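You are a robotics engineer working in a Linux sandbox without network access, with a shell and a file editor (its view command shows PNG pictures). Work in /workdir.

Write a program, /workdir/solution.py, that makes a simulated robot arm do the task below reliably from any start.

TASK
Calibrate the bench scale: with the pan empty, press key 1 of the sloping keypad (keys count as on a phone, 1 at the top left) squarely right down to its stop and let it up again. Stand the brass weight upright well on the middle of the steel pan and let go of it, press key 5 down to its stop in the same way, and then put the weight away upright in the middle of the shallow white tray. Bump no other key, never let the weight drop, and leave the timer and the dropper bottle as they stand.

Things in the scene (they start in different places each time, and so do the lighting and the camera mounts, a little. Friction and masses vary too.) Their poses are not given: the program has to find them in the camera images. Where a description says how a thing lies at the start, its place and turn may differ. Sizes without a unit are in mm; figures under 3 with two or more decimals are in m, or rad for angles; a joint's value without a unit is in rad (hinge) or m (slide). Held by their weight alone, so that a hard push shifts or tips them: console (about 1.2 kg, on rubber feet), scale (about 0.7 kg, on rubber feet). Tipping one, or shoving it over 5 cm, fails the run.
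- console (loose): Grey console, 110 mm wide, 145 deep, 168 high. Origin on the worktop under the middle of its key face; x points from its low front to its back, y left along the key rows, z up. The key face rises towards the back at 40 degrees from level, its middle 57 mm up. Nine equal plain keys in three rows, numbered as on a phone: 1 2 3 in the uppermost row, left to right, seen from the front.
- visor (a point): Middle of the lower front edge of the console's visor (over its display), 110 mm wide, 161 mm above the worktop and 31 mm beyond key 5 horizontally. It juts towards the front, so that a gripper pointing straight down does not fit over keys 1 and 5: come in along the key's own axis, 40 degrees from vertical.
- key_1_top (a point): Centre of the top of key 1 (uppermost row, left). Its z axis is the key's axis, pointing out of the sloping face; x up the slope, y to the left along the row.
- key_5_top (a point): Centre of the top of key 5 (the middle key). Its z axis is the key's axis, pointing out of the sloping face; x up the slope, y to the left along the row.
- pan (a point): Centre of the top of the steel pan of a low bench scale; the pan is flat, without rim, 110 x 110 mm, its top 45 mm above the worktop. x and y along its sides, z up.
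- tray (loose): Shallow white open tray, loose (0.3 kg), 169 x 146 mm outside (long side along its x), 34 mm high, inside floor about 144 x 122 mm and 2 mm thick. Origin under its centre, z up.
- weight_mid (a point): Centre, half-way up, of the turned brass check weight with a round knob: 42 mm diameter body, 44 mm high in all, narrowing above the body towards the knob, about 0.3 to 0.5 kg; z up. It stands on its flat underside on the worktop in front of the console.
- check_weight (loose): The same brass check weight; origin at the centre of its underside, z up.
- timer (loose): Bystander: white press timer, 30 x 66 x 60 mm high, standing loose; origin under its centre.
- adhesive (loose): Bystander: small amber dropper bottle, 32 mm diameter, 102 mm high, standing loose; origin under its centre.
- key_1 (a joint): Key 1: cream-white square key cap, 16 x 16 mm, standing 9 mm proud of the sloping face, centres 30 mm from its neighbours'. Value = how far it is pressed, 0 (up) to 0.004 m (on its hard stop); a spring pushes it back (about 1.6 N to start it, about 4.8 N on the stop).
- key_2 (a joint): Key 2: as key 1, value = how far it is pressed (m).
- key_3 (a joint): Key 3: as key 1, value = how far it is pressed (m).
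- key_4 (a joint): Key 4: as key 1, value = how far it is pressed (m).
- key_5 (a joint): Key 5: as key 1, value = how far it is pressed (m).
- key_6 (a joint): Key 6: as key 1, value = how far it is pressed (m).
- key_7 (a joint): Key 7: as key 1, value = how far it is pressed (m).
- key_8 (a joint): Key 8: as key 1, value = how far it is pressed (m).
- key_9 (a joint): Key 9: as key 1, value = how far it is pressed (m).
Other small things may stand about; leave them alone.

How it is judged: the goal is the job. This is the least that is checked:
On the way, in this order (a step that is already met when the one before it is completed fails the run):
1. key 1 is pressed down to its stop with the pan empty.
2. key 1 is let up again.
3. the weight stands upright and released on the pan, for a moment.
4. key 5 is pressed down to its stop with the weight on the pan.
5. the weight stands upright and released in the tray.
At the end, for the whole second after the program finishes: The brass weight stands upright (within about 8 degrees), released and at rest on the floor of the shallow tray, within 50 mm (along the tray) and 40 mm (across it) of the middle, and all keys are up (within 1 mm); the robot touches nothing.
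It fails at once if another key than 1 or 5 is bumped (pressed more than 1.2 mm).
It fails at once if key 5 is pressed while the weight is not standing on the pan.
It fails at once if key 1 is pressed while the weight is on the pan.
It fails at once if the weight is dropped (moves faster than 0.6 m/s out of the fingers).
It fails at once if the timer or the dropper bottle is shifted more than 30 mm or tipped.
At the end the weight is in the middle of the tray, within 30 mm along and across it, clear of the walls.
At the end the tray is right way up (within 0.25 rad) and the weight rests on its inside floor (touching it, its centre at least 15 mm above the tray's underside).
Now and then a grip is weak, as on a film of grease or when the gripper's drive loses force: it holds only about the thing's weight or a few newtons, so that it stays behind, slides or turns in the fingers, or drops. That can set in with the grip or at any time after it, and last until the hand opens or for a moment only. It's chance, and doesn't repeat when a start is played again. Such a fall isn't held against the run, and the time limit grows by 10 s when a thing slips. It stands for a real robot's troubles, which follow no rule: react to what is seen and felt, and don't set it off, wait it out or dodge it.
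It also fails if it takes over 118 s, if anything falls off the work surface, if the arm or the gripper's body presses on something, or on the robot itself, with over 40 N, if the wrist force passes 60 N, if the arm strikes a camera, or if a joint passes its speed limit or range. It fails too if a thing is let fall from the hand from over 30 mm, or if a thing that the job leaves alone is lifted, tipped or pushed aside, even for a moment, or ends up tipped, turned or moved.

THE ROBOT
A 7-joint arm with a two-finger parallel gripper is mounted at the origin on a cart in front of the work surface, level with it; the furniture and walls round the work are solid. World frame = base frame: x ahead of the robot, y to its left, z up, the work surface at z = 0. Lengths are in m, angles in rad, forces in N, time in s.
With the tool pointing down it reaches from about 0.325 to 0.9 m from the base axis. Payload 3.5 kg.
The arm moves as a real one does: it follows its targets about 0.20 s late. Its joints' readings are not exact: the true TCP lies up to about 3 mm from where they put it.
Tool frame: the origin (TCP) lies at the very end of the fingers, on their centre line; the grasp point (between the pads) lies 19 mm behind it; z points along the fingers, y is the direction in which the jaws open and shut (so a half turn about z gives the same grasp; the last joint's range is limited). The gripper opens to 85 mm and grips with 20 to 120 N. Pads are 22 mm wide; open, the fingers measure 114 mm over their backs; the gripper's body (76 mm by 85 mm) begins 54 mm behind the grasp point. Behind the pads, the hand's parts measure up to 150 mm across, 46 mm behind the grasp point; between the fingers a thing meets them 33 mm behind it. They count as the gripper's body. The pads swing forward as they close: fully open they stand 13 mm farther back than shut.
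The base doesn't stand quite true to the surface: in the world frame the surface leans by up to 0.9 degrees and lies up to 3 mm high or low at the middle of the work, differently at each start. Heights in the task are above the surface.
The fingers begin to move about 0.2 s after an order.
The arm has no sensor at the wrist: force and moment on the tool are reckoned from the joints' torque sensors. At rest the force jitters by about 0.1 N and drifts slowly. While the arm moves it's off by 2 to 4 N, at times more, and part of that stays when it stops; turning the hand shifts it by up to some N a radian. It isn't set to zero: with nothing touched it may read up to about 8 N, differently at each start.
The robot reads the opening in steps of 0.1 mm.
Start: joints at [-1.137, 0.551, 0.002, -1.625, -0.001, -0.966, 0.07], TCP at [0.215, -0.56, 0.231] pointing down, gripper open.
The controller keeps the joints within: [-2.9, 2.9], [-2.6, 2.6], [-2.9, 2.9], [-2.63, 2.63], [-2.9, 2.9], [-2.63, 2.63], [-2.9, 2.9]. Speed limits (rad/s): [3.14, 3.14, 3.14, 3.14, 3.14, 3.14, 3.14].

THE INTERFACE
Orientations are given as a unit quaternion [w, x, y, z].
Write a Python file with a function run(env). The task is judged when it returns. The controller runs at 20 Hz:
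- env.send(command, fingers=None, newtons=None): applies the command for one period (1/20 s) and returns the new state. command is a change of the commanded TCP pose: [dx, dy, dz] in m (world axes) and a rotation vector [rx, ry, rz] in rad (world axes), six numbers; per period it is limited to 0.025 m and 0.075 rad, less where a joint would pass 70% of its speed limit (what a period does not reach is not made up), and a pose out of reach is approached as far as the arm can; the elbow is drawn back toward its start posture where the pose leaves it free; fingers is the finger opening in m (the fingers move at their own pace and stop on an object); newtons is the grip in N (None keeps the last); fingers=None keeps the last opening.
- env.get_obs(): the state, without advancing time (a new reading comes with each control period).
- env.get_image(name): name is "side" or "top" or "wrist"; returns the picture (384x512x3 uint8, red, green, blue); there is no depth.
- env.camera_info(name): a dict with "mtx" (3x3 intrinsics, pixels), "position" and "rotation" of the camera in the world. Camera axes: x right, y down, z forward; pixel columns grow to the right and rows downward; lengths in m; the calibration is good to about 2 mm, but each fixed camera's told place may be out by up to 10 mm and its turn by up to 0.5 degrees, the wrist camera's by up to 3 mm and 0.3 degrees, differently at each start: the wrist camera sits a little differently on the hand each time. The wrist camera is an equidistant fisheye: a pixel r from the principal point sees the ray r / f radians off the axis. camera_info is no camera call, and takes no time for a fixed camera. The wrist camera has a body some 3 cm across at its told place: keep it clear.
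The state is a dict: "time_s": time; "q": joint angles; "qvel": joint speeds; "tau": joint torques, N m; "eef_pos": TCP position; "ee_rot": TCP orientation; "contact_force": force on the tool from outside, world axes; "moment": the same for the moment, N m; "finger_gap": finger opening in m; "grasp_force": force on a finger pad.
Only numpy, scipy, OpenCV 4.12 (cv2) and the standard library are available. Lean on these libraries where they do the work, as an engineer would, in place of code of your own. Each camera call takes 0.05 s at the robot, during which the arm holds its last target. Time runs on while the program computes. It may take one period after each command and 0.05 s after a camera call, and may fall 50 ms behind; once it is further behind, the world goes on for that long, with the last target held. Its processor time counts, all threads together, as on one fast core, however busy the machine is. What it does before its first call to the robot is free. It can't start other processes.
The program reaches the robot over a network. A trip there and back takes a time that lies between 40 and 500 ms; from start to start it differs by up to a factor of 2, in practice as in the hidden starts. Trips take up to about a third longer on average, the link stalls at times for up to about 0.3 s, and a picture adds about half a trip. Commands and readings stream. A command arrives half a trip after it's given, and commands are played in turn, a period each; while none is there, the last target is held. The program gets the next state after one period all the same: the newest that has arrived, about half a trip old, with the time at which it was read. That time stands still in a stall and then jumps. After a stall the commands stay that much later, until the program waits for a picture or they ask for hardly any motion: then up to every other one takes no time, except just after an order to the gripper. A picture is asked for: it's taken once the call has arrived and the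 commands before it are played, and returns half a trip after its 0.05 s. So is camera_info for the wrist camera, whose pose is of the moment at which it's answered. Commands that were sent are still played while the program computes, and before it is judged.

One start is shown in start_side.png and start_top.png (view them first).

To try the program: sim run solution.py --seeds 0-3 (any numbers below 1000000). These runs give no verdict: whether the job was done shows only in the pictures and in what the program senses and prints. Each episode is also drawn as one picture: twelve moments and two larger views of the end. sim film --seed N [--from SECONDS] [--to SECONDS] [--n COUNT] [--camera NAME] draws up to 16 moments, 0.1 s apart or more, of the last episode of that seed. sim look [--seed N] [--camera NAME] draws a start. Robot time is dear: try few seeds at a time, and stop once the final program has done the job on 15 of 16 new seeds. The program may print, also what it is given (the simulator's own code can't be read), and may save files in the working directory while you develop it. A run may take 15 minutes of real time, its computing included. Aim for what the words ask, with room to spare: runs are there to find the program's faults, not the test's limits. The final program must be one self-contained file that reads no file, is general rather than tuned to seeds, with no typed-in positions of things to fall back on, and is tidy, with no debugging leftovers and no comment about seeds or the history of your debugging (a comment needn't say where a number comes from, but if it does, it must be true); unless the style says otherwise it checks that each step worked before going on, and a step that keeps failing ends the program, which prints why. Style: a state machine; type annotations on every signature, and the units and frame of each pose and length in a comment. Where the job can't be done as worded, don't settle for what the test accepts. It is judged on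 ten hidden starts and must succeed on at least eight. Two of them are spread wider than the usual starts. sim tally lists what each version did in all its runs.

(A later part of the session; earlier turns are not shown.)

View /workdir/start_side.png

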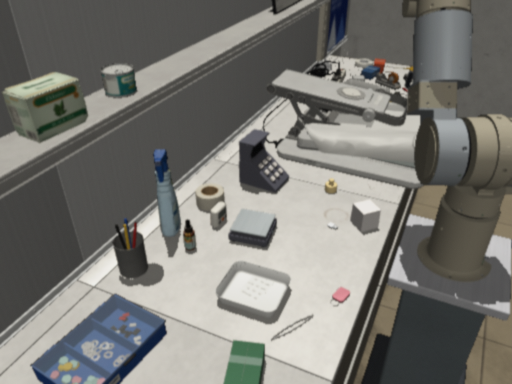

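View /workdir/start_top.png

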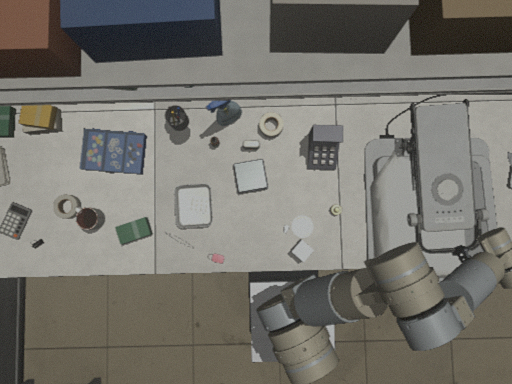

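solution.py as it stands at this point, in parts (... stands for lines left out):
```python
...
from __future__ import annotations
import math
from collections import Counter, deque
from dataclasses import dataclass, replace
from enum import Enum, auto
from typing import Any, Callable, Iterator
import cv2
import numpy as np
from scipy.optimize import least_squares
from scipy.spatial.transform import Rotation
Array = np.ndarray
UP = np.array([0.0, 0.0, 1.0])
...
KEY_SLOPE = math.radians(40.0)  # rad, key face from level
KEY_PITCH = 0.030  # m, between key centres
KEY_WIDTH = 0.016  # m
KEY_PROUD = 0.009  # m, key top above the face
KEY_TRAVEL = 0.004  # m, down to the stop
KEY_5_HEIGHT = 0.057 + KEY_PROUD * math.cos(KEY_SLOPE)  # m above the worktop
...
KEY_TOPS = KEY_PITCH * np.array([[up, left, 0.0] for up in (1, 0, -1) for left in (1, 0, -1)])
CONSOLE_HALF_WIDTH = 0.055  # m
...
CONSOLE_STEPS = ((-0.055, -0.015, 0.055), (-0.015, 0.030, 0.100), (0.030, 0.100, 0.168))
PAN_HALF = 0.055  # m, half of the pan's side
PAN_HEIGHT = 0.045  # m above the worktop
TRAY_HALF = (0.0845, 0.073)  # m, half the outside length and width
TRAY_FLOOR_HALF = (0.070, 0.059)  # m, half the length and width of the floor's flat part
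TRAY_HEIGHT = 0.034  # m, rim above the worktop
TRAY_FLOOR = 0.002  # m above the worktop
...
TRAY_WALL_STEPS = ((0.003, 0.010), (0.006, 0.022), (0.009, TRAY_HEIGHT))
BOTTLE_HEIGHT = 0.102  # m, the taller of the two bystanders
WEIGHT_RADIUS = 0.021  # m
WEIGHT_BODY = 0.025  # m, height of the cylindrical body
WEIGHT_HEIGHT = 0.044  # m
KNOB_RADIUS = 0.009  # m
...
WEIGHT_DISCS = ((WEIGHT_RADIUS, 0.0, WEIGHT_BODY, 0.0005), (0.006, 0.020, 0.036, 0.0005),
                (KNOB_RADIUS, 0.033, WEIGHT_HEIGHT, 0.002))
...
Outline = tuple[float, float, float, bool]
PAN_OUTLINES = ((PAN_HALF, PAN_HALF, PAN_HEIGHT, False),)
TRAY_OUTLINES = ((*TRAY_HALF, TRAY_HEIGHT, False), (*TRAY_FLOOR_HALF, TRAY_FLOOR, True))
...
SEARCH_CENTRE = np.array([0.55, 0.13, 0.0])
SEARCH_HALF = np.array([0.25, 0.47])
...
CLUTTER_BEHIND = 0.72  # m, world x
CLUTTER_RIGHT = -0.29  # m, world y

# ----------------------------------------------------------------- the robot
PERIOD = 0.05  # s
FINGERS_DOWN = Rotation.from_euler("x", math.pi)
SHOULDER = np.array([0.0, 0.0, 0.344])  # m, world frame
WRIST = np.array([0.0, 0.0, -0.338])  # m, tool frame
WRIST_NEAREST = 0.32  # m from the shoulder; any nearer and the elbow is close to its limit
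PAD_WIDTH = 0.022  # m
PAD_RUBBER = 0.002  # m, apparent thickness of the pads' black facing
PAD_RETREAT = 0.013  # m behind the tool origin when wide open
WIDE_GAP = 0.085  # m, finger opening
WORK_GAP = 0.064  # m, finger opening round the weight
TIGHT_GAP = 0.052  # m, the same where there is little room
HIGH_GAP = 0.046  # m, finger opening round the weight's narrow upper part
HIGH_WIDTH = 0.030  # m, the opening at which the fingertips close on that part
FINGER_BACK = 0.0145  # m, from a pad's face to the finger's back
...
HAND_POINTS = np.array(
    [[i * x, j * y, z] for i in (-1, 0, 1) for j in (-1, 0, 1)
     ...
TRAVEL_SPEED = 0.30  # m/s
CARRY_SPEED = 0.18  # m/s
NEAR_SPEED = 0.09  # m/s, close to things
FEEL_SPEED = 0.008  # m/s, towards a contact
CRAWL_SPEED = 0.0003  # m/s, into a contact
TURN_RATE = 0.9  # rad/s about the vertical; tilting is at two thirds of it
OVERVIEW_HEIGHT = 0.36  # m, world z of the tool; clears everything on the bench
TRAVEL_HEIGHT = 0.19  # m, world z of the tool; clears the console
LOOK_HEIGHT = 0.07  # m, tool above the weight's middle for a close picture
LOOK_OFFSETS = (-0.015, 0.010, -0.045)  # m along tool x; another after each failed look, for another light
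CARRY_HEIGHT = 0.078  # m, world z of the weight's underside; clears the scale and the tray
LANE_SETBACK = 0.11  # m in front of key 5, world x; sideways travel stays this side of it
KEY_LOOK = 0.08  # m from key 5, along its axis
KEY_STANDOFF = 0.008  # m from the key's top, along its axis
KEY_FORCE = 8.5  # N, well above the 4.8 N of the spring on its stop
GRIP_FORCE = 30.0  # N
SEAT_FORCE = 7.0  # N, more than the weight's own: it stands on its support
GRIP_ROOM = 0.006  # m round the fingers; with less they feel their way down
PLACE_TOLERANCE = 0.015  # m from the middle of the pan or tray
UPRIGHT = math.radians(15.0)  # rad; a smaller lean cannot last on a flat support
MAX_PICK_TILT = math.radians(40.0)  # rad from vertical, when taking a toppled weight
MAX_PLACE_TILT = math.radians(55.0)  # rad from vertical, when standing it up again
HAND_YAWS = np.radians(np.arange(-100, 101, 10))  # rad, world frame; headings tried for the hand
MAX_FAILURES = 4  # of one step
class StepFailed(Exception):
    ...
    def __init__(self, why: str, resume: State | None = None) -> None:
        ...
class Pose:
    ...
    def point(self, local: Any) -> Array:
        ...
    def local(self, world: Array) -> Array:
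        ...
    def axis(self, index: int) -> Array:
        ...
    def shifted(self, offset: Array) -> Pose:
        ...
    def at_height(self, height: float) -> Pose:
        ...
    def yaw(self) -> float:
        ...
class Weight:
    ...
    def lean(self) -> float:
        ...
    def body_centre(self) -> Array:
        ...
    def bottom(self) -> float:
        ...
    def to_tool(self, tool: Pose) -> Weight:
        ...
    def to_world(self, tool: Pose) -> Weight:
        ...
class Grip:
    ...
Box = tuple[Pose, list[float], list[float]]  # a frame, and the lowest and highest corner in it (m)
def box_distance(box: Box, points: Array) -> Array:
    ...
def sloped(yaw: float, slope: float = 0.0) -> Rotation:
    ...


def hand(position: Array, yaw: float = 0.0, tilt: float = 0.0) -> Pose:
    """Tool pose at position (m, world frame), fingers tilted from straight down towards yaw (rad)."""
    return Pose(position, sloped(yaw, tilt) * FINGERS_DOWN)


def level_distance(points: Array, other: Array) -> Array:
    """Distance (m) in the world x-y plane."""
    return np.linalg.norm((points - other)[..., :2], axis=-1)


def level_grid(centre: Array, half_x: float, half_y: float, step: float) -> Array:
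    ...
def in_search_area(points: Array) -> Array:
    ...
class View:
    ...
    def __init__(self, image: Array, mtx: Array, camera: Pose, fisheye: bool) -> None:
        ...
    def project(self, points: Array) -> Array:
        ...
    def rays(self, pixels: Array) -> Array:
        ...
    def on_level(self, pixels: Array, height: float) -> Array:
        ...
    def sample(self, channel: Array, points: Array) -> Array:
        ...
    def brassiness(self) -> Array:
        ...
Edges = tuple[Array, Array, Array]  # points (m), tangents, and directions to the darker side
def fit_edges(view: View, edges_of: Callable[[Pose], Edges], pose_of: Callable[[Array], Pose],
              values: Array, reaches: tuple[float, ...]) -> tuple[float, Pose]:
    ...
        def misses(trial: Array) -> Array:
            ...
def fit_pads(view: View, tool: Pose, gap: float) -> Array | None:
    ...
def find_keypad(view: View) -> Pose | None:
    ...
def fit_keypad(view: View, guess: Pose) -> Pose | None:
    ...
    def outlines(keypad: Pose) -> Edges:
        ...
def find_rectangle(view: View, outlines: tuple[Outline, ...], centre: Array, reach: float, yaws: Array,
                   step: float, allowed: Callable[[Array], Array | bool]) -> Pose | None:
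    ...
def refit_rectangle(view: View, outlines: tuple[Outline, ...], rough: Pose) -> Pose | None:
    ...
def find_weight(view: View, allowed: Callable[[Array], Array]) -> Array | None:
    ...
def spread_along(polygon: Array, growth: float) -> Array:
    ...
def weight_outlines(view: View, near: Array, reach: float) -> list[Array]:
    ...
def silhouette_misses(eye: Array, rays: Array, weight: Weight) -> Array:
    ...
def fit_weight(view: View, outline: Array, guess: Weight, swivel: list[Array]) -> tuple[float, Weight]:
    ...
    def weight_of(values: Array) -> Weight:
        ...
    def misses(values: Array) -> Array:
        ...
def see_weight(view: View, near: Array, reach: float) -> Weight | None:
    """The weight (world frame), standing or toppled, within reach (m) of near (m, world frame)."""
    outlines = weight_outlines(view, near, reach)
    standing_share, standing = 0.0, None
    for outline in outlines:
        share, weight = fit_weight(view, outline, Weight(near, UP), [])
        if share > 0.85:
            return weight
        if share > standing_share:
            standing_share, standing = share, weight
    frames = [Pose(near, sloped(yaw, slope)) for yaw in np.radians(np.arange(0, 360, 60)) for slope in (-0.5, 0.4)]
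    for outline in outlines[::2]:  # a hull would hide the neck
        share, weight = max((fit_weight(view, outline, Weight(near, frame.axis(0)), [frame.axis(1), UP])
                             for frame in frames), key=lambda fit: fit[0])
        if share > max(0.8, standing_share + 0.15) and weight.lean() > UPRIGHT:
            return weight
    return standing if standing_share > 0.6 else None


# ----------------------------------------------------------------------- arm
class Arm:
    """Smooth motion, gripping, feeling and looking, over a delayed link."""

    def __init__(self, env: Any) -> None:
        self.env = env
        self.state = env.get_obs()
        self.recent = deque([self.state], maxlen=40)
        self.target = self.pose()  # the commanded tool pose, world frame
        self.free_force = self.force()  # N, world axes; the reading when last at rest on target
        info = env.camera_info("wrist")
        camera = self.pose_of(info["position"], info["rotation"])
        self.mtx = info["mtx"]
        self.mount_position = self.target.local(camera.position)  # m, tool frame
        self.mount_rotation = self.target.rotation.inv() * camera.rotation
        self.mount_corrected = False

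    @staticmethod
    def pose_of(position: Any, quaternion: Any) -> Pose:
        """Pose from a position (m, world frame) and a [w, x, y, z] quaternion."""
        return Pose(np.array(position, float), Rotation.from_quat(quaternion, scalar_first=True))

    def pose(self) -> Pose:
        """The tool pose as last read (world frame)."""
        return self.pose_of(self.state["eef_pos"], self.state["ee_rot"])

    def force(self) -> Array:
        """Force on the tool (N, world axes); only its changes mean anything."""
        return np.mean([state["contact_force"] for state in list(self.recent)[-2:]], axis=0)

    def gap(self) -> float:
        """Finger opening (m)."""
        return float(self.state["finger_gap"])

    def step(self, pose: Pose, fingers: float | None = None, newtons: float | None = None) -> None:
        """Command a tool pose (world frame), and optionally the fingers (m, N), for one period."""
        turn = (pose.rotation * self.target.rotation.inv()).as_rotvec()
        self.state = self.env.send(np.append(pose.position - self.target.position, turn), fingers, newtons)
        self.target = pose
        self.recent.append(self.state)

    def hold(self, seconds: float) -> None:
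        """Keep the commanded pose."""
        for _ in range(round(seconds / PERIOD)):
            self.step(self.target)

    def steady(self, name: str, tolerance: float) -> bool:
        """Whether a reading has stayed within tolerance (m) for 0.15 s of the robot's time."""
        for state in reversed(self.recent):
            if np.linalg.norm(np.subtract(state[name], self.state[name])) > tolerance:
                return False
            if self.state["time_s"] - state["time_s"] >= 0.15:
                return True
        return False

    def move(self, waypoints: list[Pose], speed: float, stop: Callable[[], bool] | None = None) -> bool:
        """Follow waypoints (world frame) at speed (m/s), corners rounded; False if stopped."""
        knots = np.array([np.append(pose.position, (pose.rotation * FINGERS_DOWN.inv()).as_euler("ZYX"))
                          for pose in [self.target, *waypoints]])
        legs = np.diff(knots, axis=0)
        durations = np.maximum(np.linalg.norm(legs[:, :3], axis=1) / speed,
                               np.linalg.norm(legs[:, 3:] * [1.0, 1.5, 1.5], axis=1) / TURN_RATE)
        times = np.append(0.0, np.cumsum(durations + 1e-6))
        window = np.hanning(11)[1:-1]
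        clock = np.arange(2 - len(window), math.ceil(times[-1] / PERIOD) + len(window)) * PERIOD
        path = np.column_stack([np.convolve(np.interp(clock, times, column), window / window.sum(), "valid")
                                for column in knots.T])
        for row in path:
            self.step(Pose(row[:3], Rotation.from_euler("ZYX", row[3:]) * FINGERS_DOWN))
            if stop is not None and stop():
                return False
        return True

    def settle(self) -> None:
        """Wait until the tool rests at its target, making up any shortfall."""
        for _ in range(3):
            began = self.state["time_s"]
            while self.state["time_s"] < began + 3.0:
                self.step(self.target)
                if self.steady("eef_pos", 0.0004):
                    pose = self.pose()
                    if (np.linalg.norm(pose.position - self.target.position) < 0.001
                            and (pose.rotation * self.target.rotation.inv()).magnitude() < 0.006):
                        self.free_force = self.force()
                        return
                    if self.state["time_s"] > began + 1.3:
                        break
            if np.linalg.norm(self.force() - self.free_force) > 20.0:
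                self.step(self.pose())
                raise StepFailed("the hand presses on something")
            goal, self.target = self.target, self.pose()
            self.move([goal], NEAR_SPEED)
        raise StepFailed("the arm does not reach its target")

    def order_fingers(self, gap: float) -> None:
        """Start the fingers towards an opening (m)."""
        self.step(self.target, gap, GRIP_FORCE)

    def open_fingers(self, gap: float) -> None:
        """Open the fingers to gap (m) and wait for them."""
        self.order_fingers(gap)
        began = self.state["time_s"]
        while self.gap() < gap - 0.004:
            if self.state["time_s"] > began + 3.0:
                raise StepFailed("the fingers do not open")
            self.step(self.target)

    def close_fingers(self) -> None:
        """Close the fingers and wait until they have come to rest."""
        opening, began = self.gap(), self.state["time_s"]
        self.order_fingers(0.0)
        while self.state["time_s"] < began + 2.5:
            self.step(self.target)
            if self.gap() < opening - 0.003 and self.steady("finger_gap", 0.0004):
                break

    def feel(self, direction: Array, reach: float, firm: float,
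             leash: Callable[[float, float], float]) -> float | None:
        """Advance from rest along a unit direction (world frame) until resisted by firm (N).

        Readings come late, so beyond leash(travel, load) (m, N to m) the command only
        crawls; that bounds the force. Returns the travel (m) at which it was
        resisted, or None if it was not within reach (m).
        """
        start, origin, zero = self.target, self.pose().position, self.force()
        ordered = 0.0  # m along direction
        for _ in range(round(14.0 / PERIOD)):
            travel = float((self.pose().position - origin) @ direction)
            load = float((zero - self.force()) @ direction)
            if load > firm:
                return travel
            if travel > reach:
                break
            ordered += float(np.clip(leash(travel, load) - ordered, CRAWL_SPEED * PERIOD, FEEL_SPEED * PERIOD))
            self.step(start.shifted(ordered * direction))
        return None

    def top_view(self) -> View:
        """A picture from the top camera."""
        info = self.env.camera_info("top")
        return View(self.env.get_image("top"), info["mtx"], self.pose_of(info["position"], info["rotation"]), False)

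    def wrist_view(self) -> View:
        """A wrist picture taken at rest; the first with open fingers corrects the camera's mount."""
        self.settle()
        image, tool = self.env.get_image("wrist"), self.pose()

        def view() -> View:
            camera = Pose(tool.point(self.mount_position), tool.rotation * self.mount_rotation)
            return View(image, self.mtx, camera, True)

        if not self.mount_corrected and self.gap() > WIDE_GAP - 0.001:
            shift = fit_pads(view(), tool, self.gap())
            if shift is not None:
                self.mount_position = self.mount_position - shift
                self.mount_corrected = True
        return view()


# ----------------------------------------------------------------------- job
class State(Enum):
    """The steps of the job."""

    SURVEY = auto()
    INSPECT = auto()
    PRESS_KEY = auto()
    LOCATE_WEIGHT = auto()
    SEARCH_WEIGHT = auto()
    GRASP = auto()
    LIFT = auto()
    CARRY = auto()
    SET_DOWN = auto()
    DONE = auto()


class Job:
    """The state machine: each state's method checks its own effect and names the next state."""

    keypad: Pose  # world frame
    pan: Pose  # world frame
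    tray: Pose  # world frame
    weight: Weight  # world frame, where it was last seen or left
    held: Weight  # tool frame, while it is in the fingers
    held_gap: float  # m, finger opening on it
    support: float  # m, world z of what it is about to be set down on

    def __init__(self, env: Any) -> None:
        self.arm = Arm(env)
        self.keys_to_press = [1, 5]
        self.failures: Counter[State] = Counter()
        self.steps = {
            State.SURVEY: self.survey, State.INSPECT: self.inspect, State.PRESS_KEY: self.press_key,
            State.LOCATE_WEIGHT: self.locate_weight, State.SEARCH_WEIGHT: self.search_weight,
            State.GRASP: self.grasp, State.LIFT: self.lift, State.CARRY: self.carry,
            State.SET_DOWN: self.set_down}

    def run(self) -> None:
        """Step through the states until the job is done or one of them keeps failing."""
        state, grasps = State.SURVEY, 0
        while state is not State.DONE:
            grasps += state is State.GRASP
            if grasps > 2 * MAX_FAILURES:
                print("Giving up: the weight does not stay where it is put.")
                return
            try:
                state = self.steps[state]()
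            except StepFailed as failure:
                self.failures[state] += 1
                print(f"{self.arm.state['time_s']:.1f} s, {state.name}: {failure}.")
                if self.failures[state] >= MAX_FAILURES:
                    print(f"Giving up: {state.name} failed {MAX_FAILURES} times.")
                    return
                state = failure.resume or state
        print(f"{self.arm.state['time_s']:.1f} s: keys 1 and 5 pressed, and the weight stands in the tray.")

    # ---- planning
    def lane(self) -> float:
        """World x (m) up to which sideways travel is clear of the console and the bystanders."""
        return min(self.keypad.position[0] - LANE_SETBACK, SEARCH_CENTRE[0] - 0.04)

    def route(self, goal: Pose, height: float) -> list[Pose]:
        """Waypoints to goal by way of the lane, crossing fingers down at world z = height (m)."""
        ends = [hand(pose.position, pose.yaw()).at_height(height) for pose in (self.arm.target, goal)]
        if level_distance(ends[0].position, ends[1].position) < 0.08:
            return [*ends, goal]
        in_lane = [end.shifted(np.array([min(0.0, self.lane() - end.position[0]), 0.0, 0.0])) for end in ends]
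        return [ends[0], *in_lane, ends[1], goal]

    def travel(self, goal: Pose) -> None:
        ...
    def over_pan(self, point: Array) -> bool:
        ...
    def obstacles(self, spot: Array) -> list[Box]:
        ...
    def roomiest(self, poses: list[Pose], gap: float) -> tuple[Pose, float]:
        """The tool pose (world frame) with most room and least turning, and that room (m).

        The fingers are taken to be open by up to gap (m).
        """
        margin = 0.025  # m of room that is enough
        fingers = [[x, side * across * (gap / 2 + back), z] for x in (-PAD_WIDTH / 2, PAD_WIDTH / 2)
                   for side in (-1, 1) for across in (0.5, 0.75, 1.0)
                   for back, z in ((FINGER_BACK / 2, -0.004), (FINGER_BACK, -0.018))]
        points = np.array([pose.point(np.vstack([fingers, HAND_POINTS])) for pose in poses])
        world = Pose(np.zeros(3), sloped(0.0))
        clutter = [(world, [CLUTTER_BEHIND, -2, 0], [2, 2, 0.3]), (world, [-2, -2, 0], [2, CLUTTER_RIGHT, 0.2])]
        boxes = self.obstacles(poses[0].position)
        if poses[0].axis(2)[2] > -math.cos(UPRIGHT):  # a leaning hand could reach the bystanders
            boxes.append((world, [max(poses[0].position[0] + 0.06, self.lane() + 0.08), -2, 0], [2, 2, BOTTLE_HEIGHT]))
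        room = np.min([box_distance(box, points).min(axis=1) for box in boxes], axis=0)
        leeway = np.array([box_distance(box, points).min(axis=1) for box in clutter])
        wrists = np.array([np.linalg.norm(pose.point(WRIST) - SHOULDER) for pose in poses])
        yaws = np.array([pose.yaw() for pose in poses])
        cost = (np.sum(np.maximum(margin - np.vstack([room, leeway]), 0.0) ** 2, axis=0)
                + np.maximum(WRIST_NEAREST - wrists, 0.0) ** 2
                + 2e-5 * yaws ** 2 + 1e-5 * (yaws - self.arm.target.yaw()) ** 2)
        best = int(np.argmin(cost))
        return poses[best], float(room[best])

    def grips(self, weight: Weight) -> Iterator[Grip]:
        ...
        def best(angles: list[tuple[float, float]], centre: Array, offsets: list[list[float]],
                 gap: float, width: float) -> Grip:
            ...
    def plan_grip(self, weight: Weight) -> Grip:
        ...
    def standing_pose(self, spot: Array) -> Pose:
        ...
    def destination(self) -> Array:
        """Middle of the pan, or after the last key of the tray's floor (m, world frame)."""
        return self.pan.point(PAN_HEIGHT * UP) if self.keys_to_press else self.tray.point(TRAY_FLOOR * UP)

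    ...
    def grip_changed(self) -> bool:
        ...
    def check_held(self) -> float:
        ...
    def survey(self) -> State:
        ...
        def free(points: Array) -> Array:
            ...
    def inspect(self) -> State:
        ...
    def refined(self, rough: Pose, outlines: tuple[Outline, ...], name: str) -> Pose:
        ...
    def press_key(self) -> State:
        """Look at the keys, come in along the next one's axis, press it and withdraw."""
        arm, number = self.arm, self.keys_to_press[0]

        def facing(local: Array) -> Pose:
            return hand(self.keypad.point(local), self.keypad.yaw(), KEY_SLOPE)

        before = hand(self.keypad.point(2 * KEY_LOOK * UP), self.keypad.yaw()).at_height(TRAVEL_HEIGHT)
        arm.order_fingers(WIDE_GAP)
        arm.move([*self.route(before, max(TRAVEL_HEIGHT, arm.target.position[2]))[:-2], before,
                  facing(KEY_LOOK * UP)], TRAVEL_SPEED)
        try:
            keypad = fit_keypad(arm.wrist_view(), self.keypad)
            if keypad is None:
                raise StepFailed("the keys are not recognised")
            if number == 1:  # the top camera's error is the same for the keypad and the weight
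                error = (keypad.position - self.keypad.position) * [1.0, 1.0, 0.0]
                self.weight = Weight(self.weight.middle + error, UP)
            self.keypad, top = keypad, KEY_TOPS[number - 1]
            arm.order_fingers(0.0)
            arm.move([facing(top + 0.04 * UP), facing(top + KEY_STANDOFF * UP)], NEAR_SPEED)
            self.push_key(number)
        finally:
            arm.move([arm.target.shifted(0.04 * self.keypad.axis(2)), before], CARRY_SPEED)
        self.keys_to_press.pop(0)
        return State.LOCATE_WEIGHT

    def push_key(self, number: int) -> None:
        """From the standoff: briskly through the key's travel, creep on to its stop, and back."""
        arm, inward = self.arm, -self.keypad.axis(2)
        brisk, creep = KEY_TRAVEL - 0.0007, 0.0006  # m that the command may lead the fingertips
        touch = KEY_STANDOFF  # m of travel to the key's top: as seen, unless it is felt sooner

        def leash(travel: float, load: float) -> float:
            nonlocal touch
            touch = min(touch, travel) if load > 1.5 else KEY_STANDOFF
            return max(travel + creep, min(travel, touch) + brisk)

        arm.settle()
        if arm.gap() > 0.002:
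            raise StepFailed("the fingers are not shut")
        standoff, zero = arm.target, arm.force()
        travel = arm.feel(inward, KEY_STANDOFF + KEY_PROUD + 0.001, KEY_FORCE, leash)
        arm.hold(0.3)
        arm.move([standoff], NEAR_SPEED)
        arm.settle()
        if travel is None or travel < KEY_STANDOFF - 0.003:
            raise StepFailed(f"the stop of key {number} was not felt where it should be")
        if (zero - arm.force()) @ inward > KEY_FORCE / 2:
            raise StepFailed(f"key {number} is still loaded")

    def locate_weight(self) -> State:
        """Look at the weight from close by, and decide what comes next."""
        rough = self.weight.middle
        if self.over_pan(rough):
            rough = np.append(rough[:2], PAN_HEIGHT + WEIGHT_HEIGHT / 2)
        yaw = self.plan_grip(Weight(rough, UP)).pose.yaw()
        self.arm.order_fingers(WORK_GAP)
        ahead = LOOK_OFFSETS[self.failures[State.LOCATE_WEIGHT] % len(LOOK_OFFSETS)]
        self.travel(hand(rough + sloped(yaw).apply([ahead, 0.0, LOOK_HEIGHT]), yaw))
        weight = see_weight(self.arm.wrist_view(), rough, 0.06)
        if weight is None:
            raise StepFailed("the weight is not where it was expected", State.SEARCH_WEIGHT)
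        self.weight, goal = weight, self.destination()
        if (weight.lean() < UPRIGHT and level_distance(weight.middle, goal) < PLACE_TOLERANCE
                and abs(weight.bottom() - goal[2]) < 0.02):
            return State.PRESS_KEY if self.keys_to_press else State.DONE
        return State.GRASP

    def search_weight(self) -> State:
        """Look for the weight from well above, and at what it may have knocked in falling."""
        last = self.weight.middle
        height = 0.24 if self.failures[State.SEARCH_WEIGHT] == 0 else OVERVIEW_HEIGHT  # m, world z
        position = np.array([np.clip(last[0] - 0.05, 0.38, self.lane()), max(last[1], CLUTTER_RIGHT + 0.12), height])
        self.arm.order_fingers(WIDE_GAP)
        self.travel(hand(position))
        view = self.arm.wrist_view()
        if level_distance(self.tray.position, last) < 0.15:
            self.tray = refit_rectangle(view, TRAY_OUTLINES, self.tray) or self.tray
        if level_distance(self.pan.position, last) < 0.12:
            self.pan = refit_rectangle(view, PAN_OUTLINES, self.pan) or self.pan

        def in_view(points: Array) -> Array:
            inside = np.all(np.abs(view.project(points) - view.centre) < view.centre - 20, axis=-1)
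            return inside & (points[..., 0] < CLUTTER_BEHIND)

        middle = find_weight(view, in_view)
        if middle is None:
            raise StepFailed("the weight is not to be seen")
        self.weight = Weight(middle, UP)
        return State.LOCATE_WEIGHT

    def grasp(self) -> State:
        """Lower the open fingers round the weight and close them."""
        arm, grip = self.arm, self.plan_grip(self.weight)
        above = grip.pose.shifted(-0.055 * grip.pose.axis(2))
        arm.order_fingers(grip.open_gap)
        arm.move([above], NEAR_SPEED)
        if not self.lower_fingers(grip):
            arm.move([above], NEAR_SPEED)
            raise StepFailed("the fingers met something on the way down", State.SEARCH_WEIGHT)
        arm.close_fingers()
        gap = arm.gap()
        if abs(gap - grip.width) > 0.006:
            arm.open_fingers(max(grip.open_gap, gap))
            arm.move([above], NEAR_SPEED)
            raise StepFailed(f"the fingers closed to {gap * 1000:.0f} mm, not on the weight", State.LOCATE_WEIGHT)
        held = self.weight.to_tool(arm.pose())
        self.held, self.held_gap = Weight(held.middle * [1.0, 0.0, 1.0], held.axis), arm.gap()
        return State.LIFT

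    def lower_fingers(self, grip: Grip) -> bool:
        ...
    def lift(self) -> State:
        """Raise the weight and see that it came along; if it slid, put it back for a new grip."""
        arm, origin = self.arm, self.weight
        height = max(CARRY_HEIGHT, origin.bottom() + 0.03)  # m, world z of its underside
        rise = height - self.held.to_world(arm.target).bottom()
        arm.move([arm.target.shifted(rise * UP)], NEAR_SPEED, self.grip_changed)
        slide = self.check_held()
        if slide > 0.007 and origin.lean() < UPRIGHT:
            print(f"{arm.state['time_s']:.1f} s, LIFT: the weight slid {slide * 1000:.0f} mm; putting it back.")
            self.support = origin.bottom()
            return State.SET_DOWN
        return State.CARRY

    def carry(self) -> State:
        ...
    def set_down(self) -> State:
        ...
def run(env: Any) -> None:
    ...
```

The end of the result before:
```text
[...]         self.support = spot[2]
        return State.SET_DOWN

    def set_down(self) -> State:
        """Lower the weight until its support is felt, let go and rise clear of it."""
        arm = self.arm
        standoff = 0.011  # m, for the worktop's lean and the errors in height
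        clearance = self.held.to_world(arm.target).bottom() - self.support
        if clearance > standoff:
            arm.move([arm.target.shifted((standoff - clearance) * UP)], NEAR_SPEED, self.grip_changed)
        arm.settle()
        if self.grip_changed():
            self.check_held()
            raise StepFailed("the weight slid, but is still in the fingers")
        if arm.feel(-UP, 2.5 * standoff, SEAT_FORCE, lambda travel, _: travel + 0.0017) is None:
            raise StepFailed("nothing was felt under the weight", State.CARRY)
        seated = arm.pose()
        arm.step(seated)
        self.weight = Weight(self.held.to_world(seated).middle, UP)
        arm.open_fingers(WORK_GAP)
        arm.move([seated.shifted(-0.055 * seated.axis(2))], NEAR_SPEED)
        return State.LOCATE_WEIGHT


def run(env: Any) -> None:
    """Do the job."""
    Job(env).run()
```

```bash
cd /workdir; python3 - <<'E'
s=open('solution.py').read()
def rep(a,b):
    global s
    assert s.count(a)==1,a
    s=s.replace(a,b)
rep("GRIP_FORCE = 30.0","GRIP_FORCE = 26.0")
rep("WRIST_NEAREST = 0.32","WRIST_NEAREST = 0.31")
rep('''def level_distance(''','''def wrist_shortfall(tool: Pose) -> float:
    """By how much (m) a tool pose (world frame) brings the wrist too near the shoulder."""
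    return max(WRIST_NEAREST - float(np.linalg.norm(tool.point(WRIST) - SHOULDER)), 0.0)


def level_distance(''')
rep("        wrists = np.array([np.linalg.norm(pose.point(WRIST) - SHOULDER) for pose in poses])\n","")
rep("+ np.maximum(WRIST_NEAREST - wrists, 0.0) ** 2","+ np.array([wrist_shortfall(pose) for pose in poses]) ** 2")
rep("""        arm.order_fingers(WIDE_GAP)
        arm.move([*self.route(before, max(TRAVEL_HEIGHT, arm.target.position[2]))[:-2], before,
                  facing(KEY_LOOK * UP)], TRAVEL_SPEED)
""","""        look = facing(KEY_LOOK * UP)
        if wrist_shortfall(look) > 0.0:
            look = hand(look.position, self.keypad.yaw(), 0.75 * KEY_SLOPE)
        arm.order_fingers(WIDE_GAP)
        arm.move([*self.route(before, max(TRAVEL_HEIGHT, arm.target.position[2])), look], TRAVEL_SPEED)
""")
rep("""        if level_distance(ends[0].position, ends[1].position) < 0.08:""","""        if level_distance(ends[0].position, ends[1].position) < 0.08:""")
rep("self.failures[State.SEARCH_WEIGHT] == 0 else","not self.failed_looks() else")
rep("self.failures[State.LOCATE_WEIGHT] % len","self.failed_looks() % len")
rep("    # ---- planning\n",'''    def report(self, text: str) -> None:
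        """Print a line of progress with the robot's time."""
        print(f"{self.arm.state['time_s']:5.1f} s  {text}")

    def failed_looks(self) -> int:
        """How often the weight has been looked for in vain."""
        return self.failures[State.LOCATE_WEIGHT] + self.failures[State.SEARCH_WEIGHT]

    # ---- planning
''')
rep('print("Giving up: the weight','self.report("Giving up: the weight')
rep('''print(f"{self.arm.state['time_s']:.1f} s, {state.name}: {failure}.")''','self.report(f"{state.name} failed: {failure}.")')
rep('print(f"Giving up: {state','self.report(f"Giving up: {state')
rep('''print(f"{self.arm.state['time_s']:.1f} s: keys 1 and 5 pressed, and the weight stands in the tray.")''','self.report("Done.")')
rep('''        if slide > 0.007 and origin.lean() < UPRIGHT:
            print(f"{arm.state['time_s']:.1f} s, LIFT: the weight slid {slide * 1000:.0f} mm; putting it back.")
''','''        if (slide > 0.008 or arm.grip_is_weak()) and origin.lean() < UPRIGHT:
            self.report(f"The grip is not sound (slid {slide * 1000:.0f} mm); putting the weight back.")
''')
rep('''        if abs(gap - grip.width) > 0.006:
            arm.open_fingers(max(grip.open_gap, gap))
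            arm.move([above], NEAR_SPEED)
            raise StepFailed(f"the fingers closed to {gap * 1000:.0f} mm, not on the weight", State.LOCATE_WEIGHT)
''','''        if abs(gap - grip.width) > 0.006 or arm.grip_is_weak():
            why = f"the fingers closed to {gap * 1000:.0f} mm with {arm.state['grasp_force']:.0f} N"
            arm.open_fingers(max(grip.open_gap, gap))
            arm.move([above], NEAR_SPEED)
            raise StepFailed(why, State.LOCATE_WEIGHT)
''')
rep('''    def step(self''','''    def grip_is_weak(self) -> bool:
        """Whether the pads press with far less than the ordered force."""
        return bool(self.state["grasp_force"] < GRIP_FORCE / 3)

    def step(self''')
rep('''            raise StepFailed(f"key {number} is still loaded")
''','''            raise StepFailed(f"key {number} is still loaded")
        self.report(f"Key {number} met its stop {(travel - KEY_STANDOFF) * 1000:.1f} mm below its top as seen, "
                    "and is up again.")
''')
rep('''        self.weight, goal = weight, self.destination()
        if (weight.lean() < UPRIGHT and level_distance(weight.middle, goal) < PLACE_TOLERANCE
                and abs(weight.bottom() - goal[2]) < 0.02):
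''','''        self.weight, goal = weight, self.destination()
        miss = level_distance(weight.middle, goal)  # m
        if weight.lean() < UPRIGHT and miss < PLACE_TOLERANCE and abs(weight.bottom() - goal[2]) < 0.02:
            where = "pan" if self.keys_to_press else "tray"
            self.report(f"The weight stands {miss * 1000:.0f} mm from the middle of the {where}.")
''')
rep("or after the last key of the tray's floor","or once the keys are done of the tray's floor")
open('solution.py','w').write(s)
E
cat solution.py wrap.py > dev.py; sim run dev.py --seeds 6,54,45,25 | grep -v 'room\|fit_edges'
```

```text
seed 6: ran (86.14 s, 0.46 s of it while the program computed)
  peaks (forces smoothed over 0.04 s; joint_speed as a share of its limit): {'wrist_N': 13.32, 'joint_speed': 0.4}
  printed:
    tag 366389
    0.0 SURVEY gap 85.4 gf 0.0 yaw -69 
           find_keypad P[ 614.9 -109.1   63.9] yaw -8.0
           find_rectangle P[566.9 418.8   0. ] yaw 2.0
           find_rectangle P[500.3 235.7   0. ] yaw -4.0
           find_weight [ 0.427 -0.041  0.022]
    3.6 INSPECT gap 85.4 gf 0.0 yaw 0 
           fit_pads [-0.0028  0.0025  0.    ]
           find_rectangle P[503.6 244.6   0. ] yaw -2.5
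           find_rectangle P[573.4 428.6   0. ] yaw 6.5
    10.1 PRESS_KEY gap 85.4 gf 0.0 yaw 0 
           fit_keypad P[614.3 -99.7  69.7] yaw -9.0
           feel travel 0.0141 in 5.0s at [ 0.6452 -0.0744  0.0844] q [ 0.01  0.75 -0.01 -2.17  0.2   0.48 -0.05]
     25.1 s  Key 1 met its stop 6.1 mm below its top as seen, and is up again.
    26.9 LOCATE_WEIGHT gap 0.0 gf 0.0 yaw -8 
           fit_weight 1.0000 W[435.4 -36.2  26.9] ax[0. 0. 1.]
    29.2 GRASP gap 64.0 gf 0.0 yaw 0 
    33.6 LIFT gap 40.8 gf 27.4 yaw 0 W[  0.   -0.  -16.8] ax[-0.  0. -1.]
           fit_weight 0.9000 W[434.5 -35.9  99.3] ax[ 0. -0.  1.]
    35.8 CARRY gap 40.8 gf 26.8 yaw 0 W[ -0.6  -0.4 -16.2] ax[ 0.  0. -1.]
           fit_weight 0.9000 W[503.2 244.3  96.8] ax[-0.01  0.    1.  ]
    39.4 SET_DOWN gap 40.8 gf 26.8 yaw 0 W[ -0.8  -0.4 -16. ] ax[-0.01  0.   -1.  ]
           feel travel 0.0064 in 3.2s at [0.5044 0.244  0.0557] q [ 0.56  0.76 -0.05 -1.83  0.07 -0.55  0.46]
    46.4 LOCATE_WEIGHT gap 64.0 gf 0.0 yaw -0 
           fit_weight 1.0000 W[505.2 244.3  71.3] ax[0. 0. 1.]
     47.9 s  The weight stands 2 mm from the middle of the pan.
    47.9 PRESS_KEY gap 64.0 gf 0.0 yaw 0 
           fit_keypad P[614.6 -99.5  69.5] yaw -9.2
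           feel travel 0.0140 in 4.9s at [ 0.6184 -0.1008  0.0653] q [-0.09  0.78  0.04 -2.25  0.16  0.59 -0.07]
     61.7 s  Key 5 met its stop 6.0 mm below its top as seen, and is up again.
    63.5 LOCATE_WEIGHT gap 0.0 gf 0.0 yaw -9 
           fit_weight 1.0000 W[504.6 244.7  71.4] ax[0. 0. 1.]
    66.5 GRASP gap 64.0 gf 0.0 yaw 0 
    70.5 LIFT gap 40.8 gf 27.2 yaw 0 W[  0.   -0.  -16.8] ax[-0.  0. -1.]
           fit_weight 0.9333 W[504.3 244.9 101.4] ax[0.01 0.   1.  ]
    72.0 CARRY gap 40.8 gf 26.8 yaw 0 W[  0.1  -0.4 -17.4] ax[ 0.01  0.   -1.  ]
           fit_weight 1.0000 W[572.6 428.4  53.6] ax[-0.01  0.01  1.  ]
    75.3 SET_DOWN gap 40.8 gf 26.8 yaw -40 W[ -0.3  -0.1 -16.6] ax[-0.02  0.   -1.  ]
           feel travel 0.0075 in 3.3s at [0.5731 0.4282 0.0112] q [ 0.67  0.98  0.05 -1.4  -0.07 -0.76  1.45]
    82.6 LOCATE_WEIGHT gap 64.0 gf 0.0 yaw -40 
           fit_weight 1.0000 W[574.4 429.   27. ] ax[0. 0. 1.]
     84.2 s  The weight stands 1 mm from the middle of the tray.
     84.2 s  Done.
       peak 11.2   peak 17.6   peak 10.2   peak 15.7
seed 54: ran (98.06 s, 0.47 s of it while the program computed)
  peaks (forces smoothed over 0.04 s; joint_speed as a share of its limit): {'wrist_N': 28.22, 'joint_speed': 0.42}
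  printed:
    tag 363407
    0.0 SURVEY gap 85.4 gf 0.0 yaw -69 
           find_keypad P[601.6 -91.5  63.9] yaw -4.0
           find_rectangle P[436.4 288.1   0. ] yaw 2.0
           find_rectangle P[562.4  67.7   0. ] yaw -8.0
           find_weight [ 0.469 -0.158  0.022]
    3.6 INSPECT gap 85.4 gf 0.0 yaw 0 
           fit_pads [-0.001  -0.0008  0.    ]
           find_rectangle P[563.8  79.6   0. ] yaw -6.5
           find_rectangle P[435.1 300.2   0. ] yaw -1.0
    9.7 PRESS_KEY gap 85.4 gf 0.0 yaw 0 
           fit_keypad P[593.8 -81.9  62.5] yaw -3.7
           feel travel 0.0100 in 2.2s at [ 0.6196 -0.0535  0.0804] q [-0.05  0.73  0.07 -2.27  0.15  0.56 -0.11]
     20.5 s  Key 1 met its stop 2.0 mm below its top as seen, and is up again.
    22.3 LOCATE_WEIGHT gap 0.0 gf 0.0 yaw -4 
           fit_weight 1.0000 W[ 462.8 -146.3   15.7] ax[0. 0. 1.]
    24.5 GRASP gap 64.0 gf 0.0 yaw 0 
    28.6 LIFT gap 41.0 gf 27.1 yaw 0 W[  0.   -0.  -16.8] ax[-0.  0. -1.]
     30.3 s  LIFT failed: the weight has slipped out of the fingers.
    30.3 SEARCH_WEIGHT gap 0.0 gf 0.0 yaw 0 
           find_weight [ 0.463 -0.152  0.022]
    33.0 LOCATE_WEIGHT gap 85.0 gf 0.0 yaw 0 
           fit_weight 1.0000 W[ 462.  -146.8   15.4] ax[0. 0. 1.]
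    35.4 GRASP gap 64.0 gf 0.0 yaw 0 
    39.5 LIFT gap 40.8 gf 27.7 yaw 0 W[  0.   -0.  -16.9] ax[-0.  0. -1.]
     41.2 s  LIFT failed: the weight has slipped out of the fingers.
    41.2 SEARCH_WEIGHT gap 0.0 gf 0.0 yaw 0 
           find_weight [ 0.463 -0.152  0.022]
    43.8 LOCATE_WEIGHT gap 85.0 gf 0.0 yaw 0 
           fit_weight 1.0000 W[ 461.  -147.5   15.3] ax[0. 0. 1.]
    46.2 GRASP gap 64.0 gf 0.0 yaw 0 
    50.3 LIFT gap 40.8 gf 27.6 yaw 0 W[  0.   -0.  -16.9] ax[-0.  0. -1.]
           fit_weight 1.0000 W[ 460.5 -148.1  102.2] ax[0. 0. 1.]
    52.4 CARRY gap 40.8 gf 27.0 yaw 0 W[ -0.2   0.4 -19.2] ax[-0.  0. -1.]
           fit_weight 1.0000 W[563.6  79.6  97. ] ax[-0. -0.  1.]
    55.9 SET_DOWN gap 40.8 gf 27.0 yaw 0 W[ -0.2   0.5 -19.1] ax[-0.  0. -1.]
           feel travel 0.0142 in 4.0s at [0.564  0.0799 0.0449] q [ 0.24  0.79 -0.04 -1.81  0.06 -0.54  0.16]
    63.5 LOCATE_WEIGHT gap 64.0 gf 0.0 yaw 0 
           fit_weight 1.0000 W[564.9  79.3  61.3] ax[0. 0. 1.]
     64.9 s  The weight stands 1 mm from the middle of the pan.
    64.9 PRESS_KEY gap 64.0 gf 0.0 yaw 0 
           fit_keypad P[594.  -81.9  62. ] yaw -3.7
           feel travel 0.0096 in 1.8s at [ 0.5946 -0.082   0.061 ] q [-0.16  0.76  0.13 -2.34  0.1   0.66 -0.14]
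     74.6 s  Key 5 met its stop 1.6 mm below its top as seen, and is up again.
    76.4 LOCATE_WEIGHT gap 0.0 gf 0.0 yaw -4 
           fit_weight 1.0000 W[564.7  79.2  61.2] ax[0. 0. 1.]
    78.8 GRASP gap 64.0 gf 0.0 yaw 0 
    82.8 LIFT gap 40.8 gf 27.2 yaw 0 W[ -0.1   0.  -16.9] ax[ 0. -0. -1.]
           fit_weight 1.0000 W[563.9  78.6 102.1] ax[-0.02  0.    1.  ]
    84.2 CARRY gap 40.8 gf 26.8 yaw 0 W[ -0.4   0.5 -19.5] ax[-0.02 -0.   -1.  ]
           fit_weight 1.0000 W[435.1 300.3  54.9] ax[-0. -0.  1.]
    87.9 SET_DOWN gap 40.8 gf 26.8 yaw 40 W[ -0.3   0.4 -19.8] ax[-0. -0. -1.]
           feel travel 0.0126 in 3.3s at [0.4348 0.3006 0.0031] q [ 0.71  0.82 -0.04 -1.93  0.07 -0.39 -0.08]
    94.7 LOCATE_WEIGHT gap 64.0 gf 0.0 yaw 40 
           fit_weight 0.9167 W[435.4 300.1  19.2] ax[0. 0. 1.]
     96.2 s  The weight stands 0 mm from the middle of the tray.
     96.2 s  Done.
       peak 16.6   peak 18.0   peak 15.2   peak 22.7
seed 45: ran (79.02 s, 0.44 s of it while the program computed)
  peaks (forces smoothed over 0.04 s; joint_speed as a share of its limit): {'wrist_N': 17.01, 'joint_speed': 0.4}
  printed:
    tag 362779
    0.0 SURVEY gap 85.4 gf 0.0 yaw -69 
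           find_keypad P[626.4 -92.2  63.9] yaw 4.0
           find_rectangle P[599.6 341.9   0. ] yaw 2.0
           find_rectangle P[610. 112.   0.] yaw 0.0
           find_weight [ 0.496 -0.002  0.022]
    3.7 INSPECT gap 85.4 gf 0.0 yaw 0 
           fit_pads [-0.003   0.0009  0.    ]
           find_rectangle P[602.3 120.8   0. ] yaw 1.5
           find_rectangle P[589.3 351.    0. ] yaw 8.0
    9.9 PRESS_KEY gap 85.4 gf 0.0 yaw 0 
           fit_keypad P[615.9 -81.3  68.2] yaw 3.2
           feel travel 0.0121 in 3.2s at [ 0.6393 -0.05    0.0846] q [-0.2   0.7   0.2  -2.26  0.08  0.5  -0.23]
     22.5 s  Key 1 met its stop 4.1 mm below its top as seen, and is up again.
    24.3 LOCATE_WEIGHT gap 0.0 gf 0.0 yaw 4 
           fit_weight 1.0000 W[489.6   9.   21.8] ax[0. 0. 1.]
    26.6 GRASP gap 64.0 gf 0.0 yaw 0 
    30.5 LIFT gap 40.8 gf 27.5 yaw 0 W[  0.1  -0.  -16.8] ax[-0.  0. -1.]
           fit_weight 1.0000 W[488.5   8.6 100.7] ax[-0.02  0.    1.  ]
    32.5 CARRY gap 40.8 gf 26.8 yaw 0 W[ -0.8   0.3 -17.7] ax[-0.02  0.   -1.  ]
           fit_weight 1.0000 W[602.1 121.   97.9] ax[-0.02 -0.    1.  ]
    35.4 SET_DOWN gap 40.8 gf 26.8 yaw 10 W[ -0.3   0.1 -18.2] ax[-0.02  0.   -1.  ]
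           feel travel 0.0106 in 2.7s at [0.603  0.1211 0.05  ] q [ 0.27  0.82 -0.01 -1.7   0.01 -0.63  0.09]
    41.3 LOCATE_WEIGHT gap 64.0 gf 0.0 yaw 10 
           fit_weight 1.0000 W[603.6 120.4  65.9] ax[0. 0. 1.]
     42.7 s  The weight stands 1 mm from the middle of the pan.
    42.7 PRESS_KEY gap 64.0 gf 0.0 yaw 10 
           fit_keypad P[616.  -81.4  68.1] yaw 3.3
           feel travel 0.0118 in 2.4s at [ 0.618  -0.0814  0.0654] q [-0.32  0.73  0.26 -2.31  0.03  0.57 -0.28]
     53.3 s  Key 5 met its stop 3.8 mm below its top as seen, and is up again.
    55.1 LOCATE_WEIGHT gap 0.0 gf 0.0 yaw 3 
           fit_weight 1.0000 W[603.5 120.5  66.6] ax[0. 0. 1.]
    57.8 GRASP gap 64.0 gf 0.0 yaw 10 
    61.7 LIFT gap 40.8 gf 27.3 yaw 10 W[ -0.1   0.  -16.8] ax[ 0.  0. -1.]
           fit_weight 1.0000 W[603.  120.1 101.2] ax[-0.02 -0.    1.  ]
    63.2 CARRY gap 40.8 gf 26.8 yaw 10 W[ -0.2   0.2 -18.3] ax[-0.02  0.   -1.  ]
           fit_weight 1.0000 W[588.4 351.2  53.7] ax[-0.01  0.01  1.  ]
    67.4 SET_DOWN gap 40.8 gf 26.8 yaw -40 W[ -0.6   0.4 -17.5] ax[-0.01  0.   -1.  ]
           feel travel 0.0111 in 4.8s at [0.5896 0.3511 0.0065] q [ 0.58  0.95  0.03 -1.49 -0.04 -0.69  1.33]
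    75.8 LOCATE_WEIGHT gap 64.0 gf 0.0 yaw -40 
           fit_weight 1.0000 W[589.5 351.7  21.5] ax[0. 0. 1.]
     77.2 s  The weight stands 1 mm from the middle of the tray.
     77.2 s  Done.
       peak 17.0   peak 16.6   peak 15.3   peak 14.2
seed 25: ran (85.37 s, 0.47 s of it while the program computed)
  peaks (forces smoothed over 0.04 s; joint_speed as a share of its limit): {'wrist_N': 20.54, 'joint_speed': 0.43}
  printed:
    tag 365933
    0.0 SURVEY gap 85.4 gf 0.0 yaw -69 
           find_keypad P[ 576.2 -140.8   63.9] yaw -10.0
           find_rectangle P[456.  192.5   0. ] yaw 6.0
           find_rectangle P[488.1 456.5   0. ] yaw 4.0
           find_weight [ 0.475 -0.089  0.022]
    3.4 INSPECT gap 85.4 gf 0.0 yaw 0 
           fit_pads [-0.0031 -0.0007  0.    ]
           find_rectangle P[508.5 463.    0. ] yaw 5.5
           find_rectangle P[465.  191.7   0. ] yaw 4.5
    11.4 PRESS_KEY gap 85.4 gf 0.0 yaw 0 
           fit_keypad P[ 589.5 -137.3   67.9] yaw -9.0
           feel travel 0.0130 in 3.2s at [ 0.6199 -0.1118  0.0835] q [-0.14  0.73  0.06 -2.25  0.15  0.54 -0.1 ]
     23.2 s  Key 1 met its stop 5.0 mm below its top as seen, and is up again.
    25.1 LOCATE_WEIGHT gap 0.0 gf 0.0 yaw -10 
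           fit_weight 1.0000 W[487.  -86.   22.6] ax[0. 0. 1.]
    27.1 GRASP gap 64.0 gf 0.0 yaw -20 
    31.0 LIFT gap 40.8 gf 27.6 yaw -10 W[ -0.2   0.  -16.8] ax[ 0. -0. -1.]
           fit_weight 1.0000 W[485.6 -86.  100.6] ax[-0.02  0.    1.  ]
    33.0 CARRY gap 40.8 gf 26.8 yaw -10 W[ -1.1   0.1 -17.8] ax[-0.02 -0.   -1.  ]
           fit_weight 1.0000 W[508.4 463.   97.5] ax[-0.01  0.    1.  ]
    38.2 SET_DOWN gap 40.8 gf 26.9 yaw 0 W[ -1.    0.1 -17.8] ax[-0.01 -0.   -1.  ]
           feel travel 0.0112 in 4.3s at [0.51   0.4633 0.049 ] q [ 0.77  0.89  0.05 -1.49 -0.06 -0.76  0.84]
    46.3 LOCATE_WEIGHT gap 64.0 gf 0.0 yaw 0 
           fit_weight 1.0000 W[509.6 463.9  64.1] ax[0. 0. 1.]
     47.8 s  The weight stands 1 mm from the middle of the pan.
    47.8 PRESS_KEY gap 64.0 gf 0.0 yaw 0 
           fit_keypad P[ 589.4 -137.4   67.6] yaw -9.0
           feel travel 0.0122 in 2.9s at [ 0.5919 -0.1379  0.0645] q [-0.25  0.76  0.12 -2.32  0.1   0.64 -0.14]
     60.6 s  Key 5 met its stop 4.2 mm below its top as seen, and is up again.
    62.4 LOCATE_WEIGHT gap 0.0 gf 0.0 yaw -9 
           fit_weight 1.0000 W[509.6 463.9  64.3] ax[0. 0. 1.]
    66.3 GRASP gap 64.0 gf 0.0 yaw 0 
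    70.1 LIFT gap 40.8 gf 27.2 yaw 0 W[ -0.1  -0.  -16.8] ax[ 0. -0. -1.]
           fit_weight 1.0000 W[509.2 463.7 102. ] ax[-0.01  0.    1.  ]
    71.6 CARRY gap 40.8 gf 26.8 yaw 0 W[ -0.3   0.1 -19.3] ax[-0.01 -0.   -1.  ]
           fit_weight 1.0000 W[464.7 191.6  53.4] ax[0. 0. 1.]
    75.5 SET_DOWN gap 40.8 gf 26.8 yaw -40 W[ -0.3   0.2 -18.9] ax[-0. -0. -1.]
           feel travel 0.0111 in 3.1s at [0.4653 0.1916 0.0054] q [ 0.52  0.81 -0.07 -1.98  0.14 -0.35  1.04]
    82.1 LOCATE_WEIGHT gap 64.0 gf 0.0 yaw -40 
           fit_weight 1.0000 W[466.5 191.3  22.5] ax[0. 0. 1.]
     83.6 s  The weight stands 2 mm from the middle of the tray.
     83.6 s  Done.
       peak 15.6   peak 12.3   peak 15.9   peak 24.4
seed 6 drawn, picture: /workdir/pics/film_19_6.png
seed 25 drawn, picture: /workdir/pics/film_19_25.png
seed 45 drawn, picture: /workdir/pics/film_19_45.png
seed 54 drawn, picture: /workdir/pics/film_19_54.png
4 run
```

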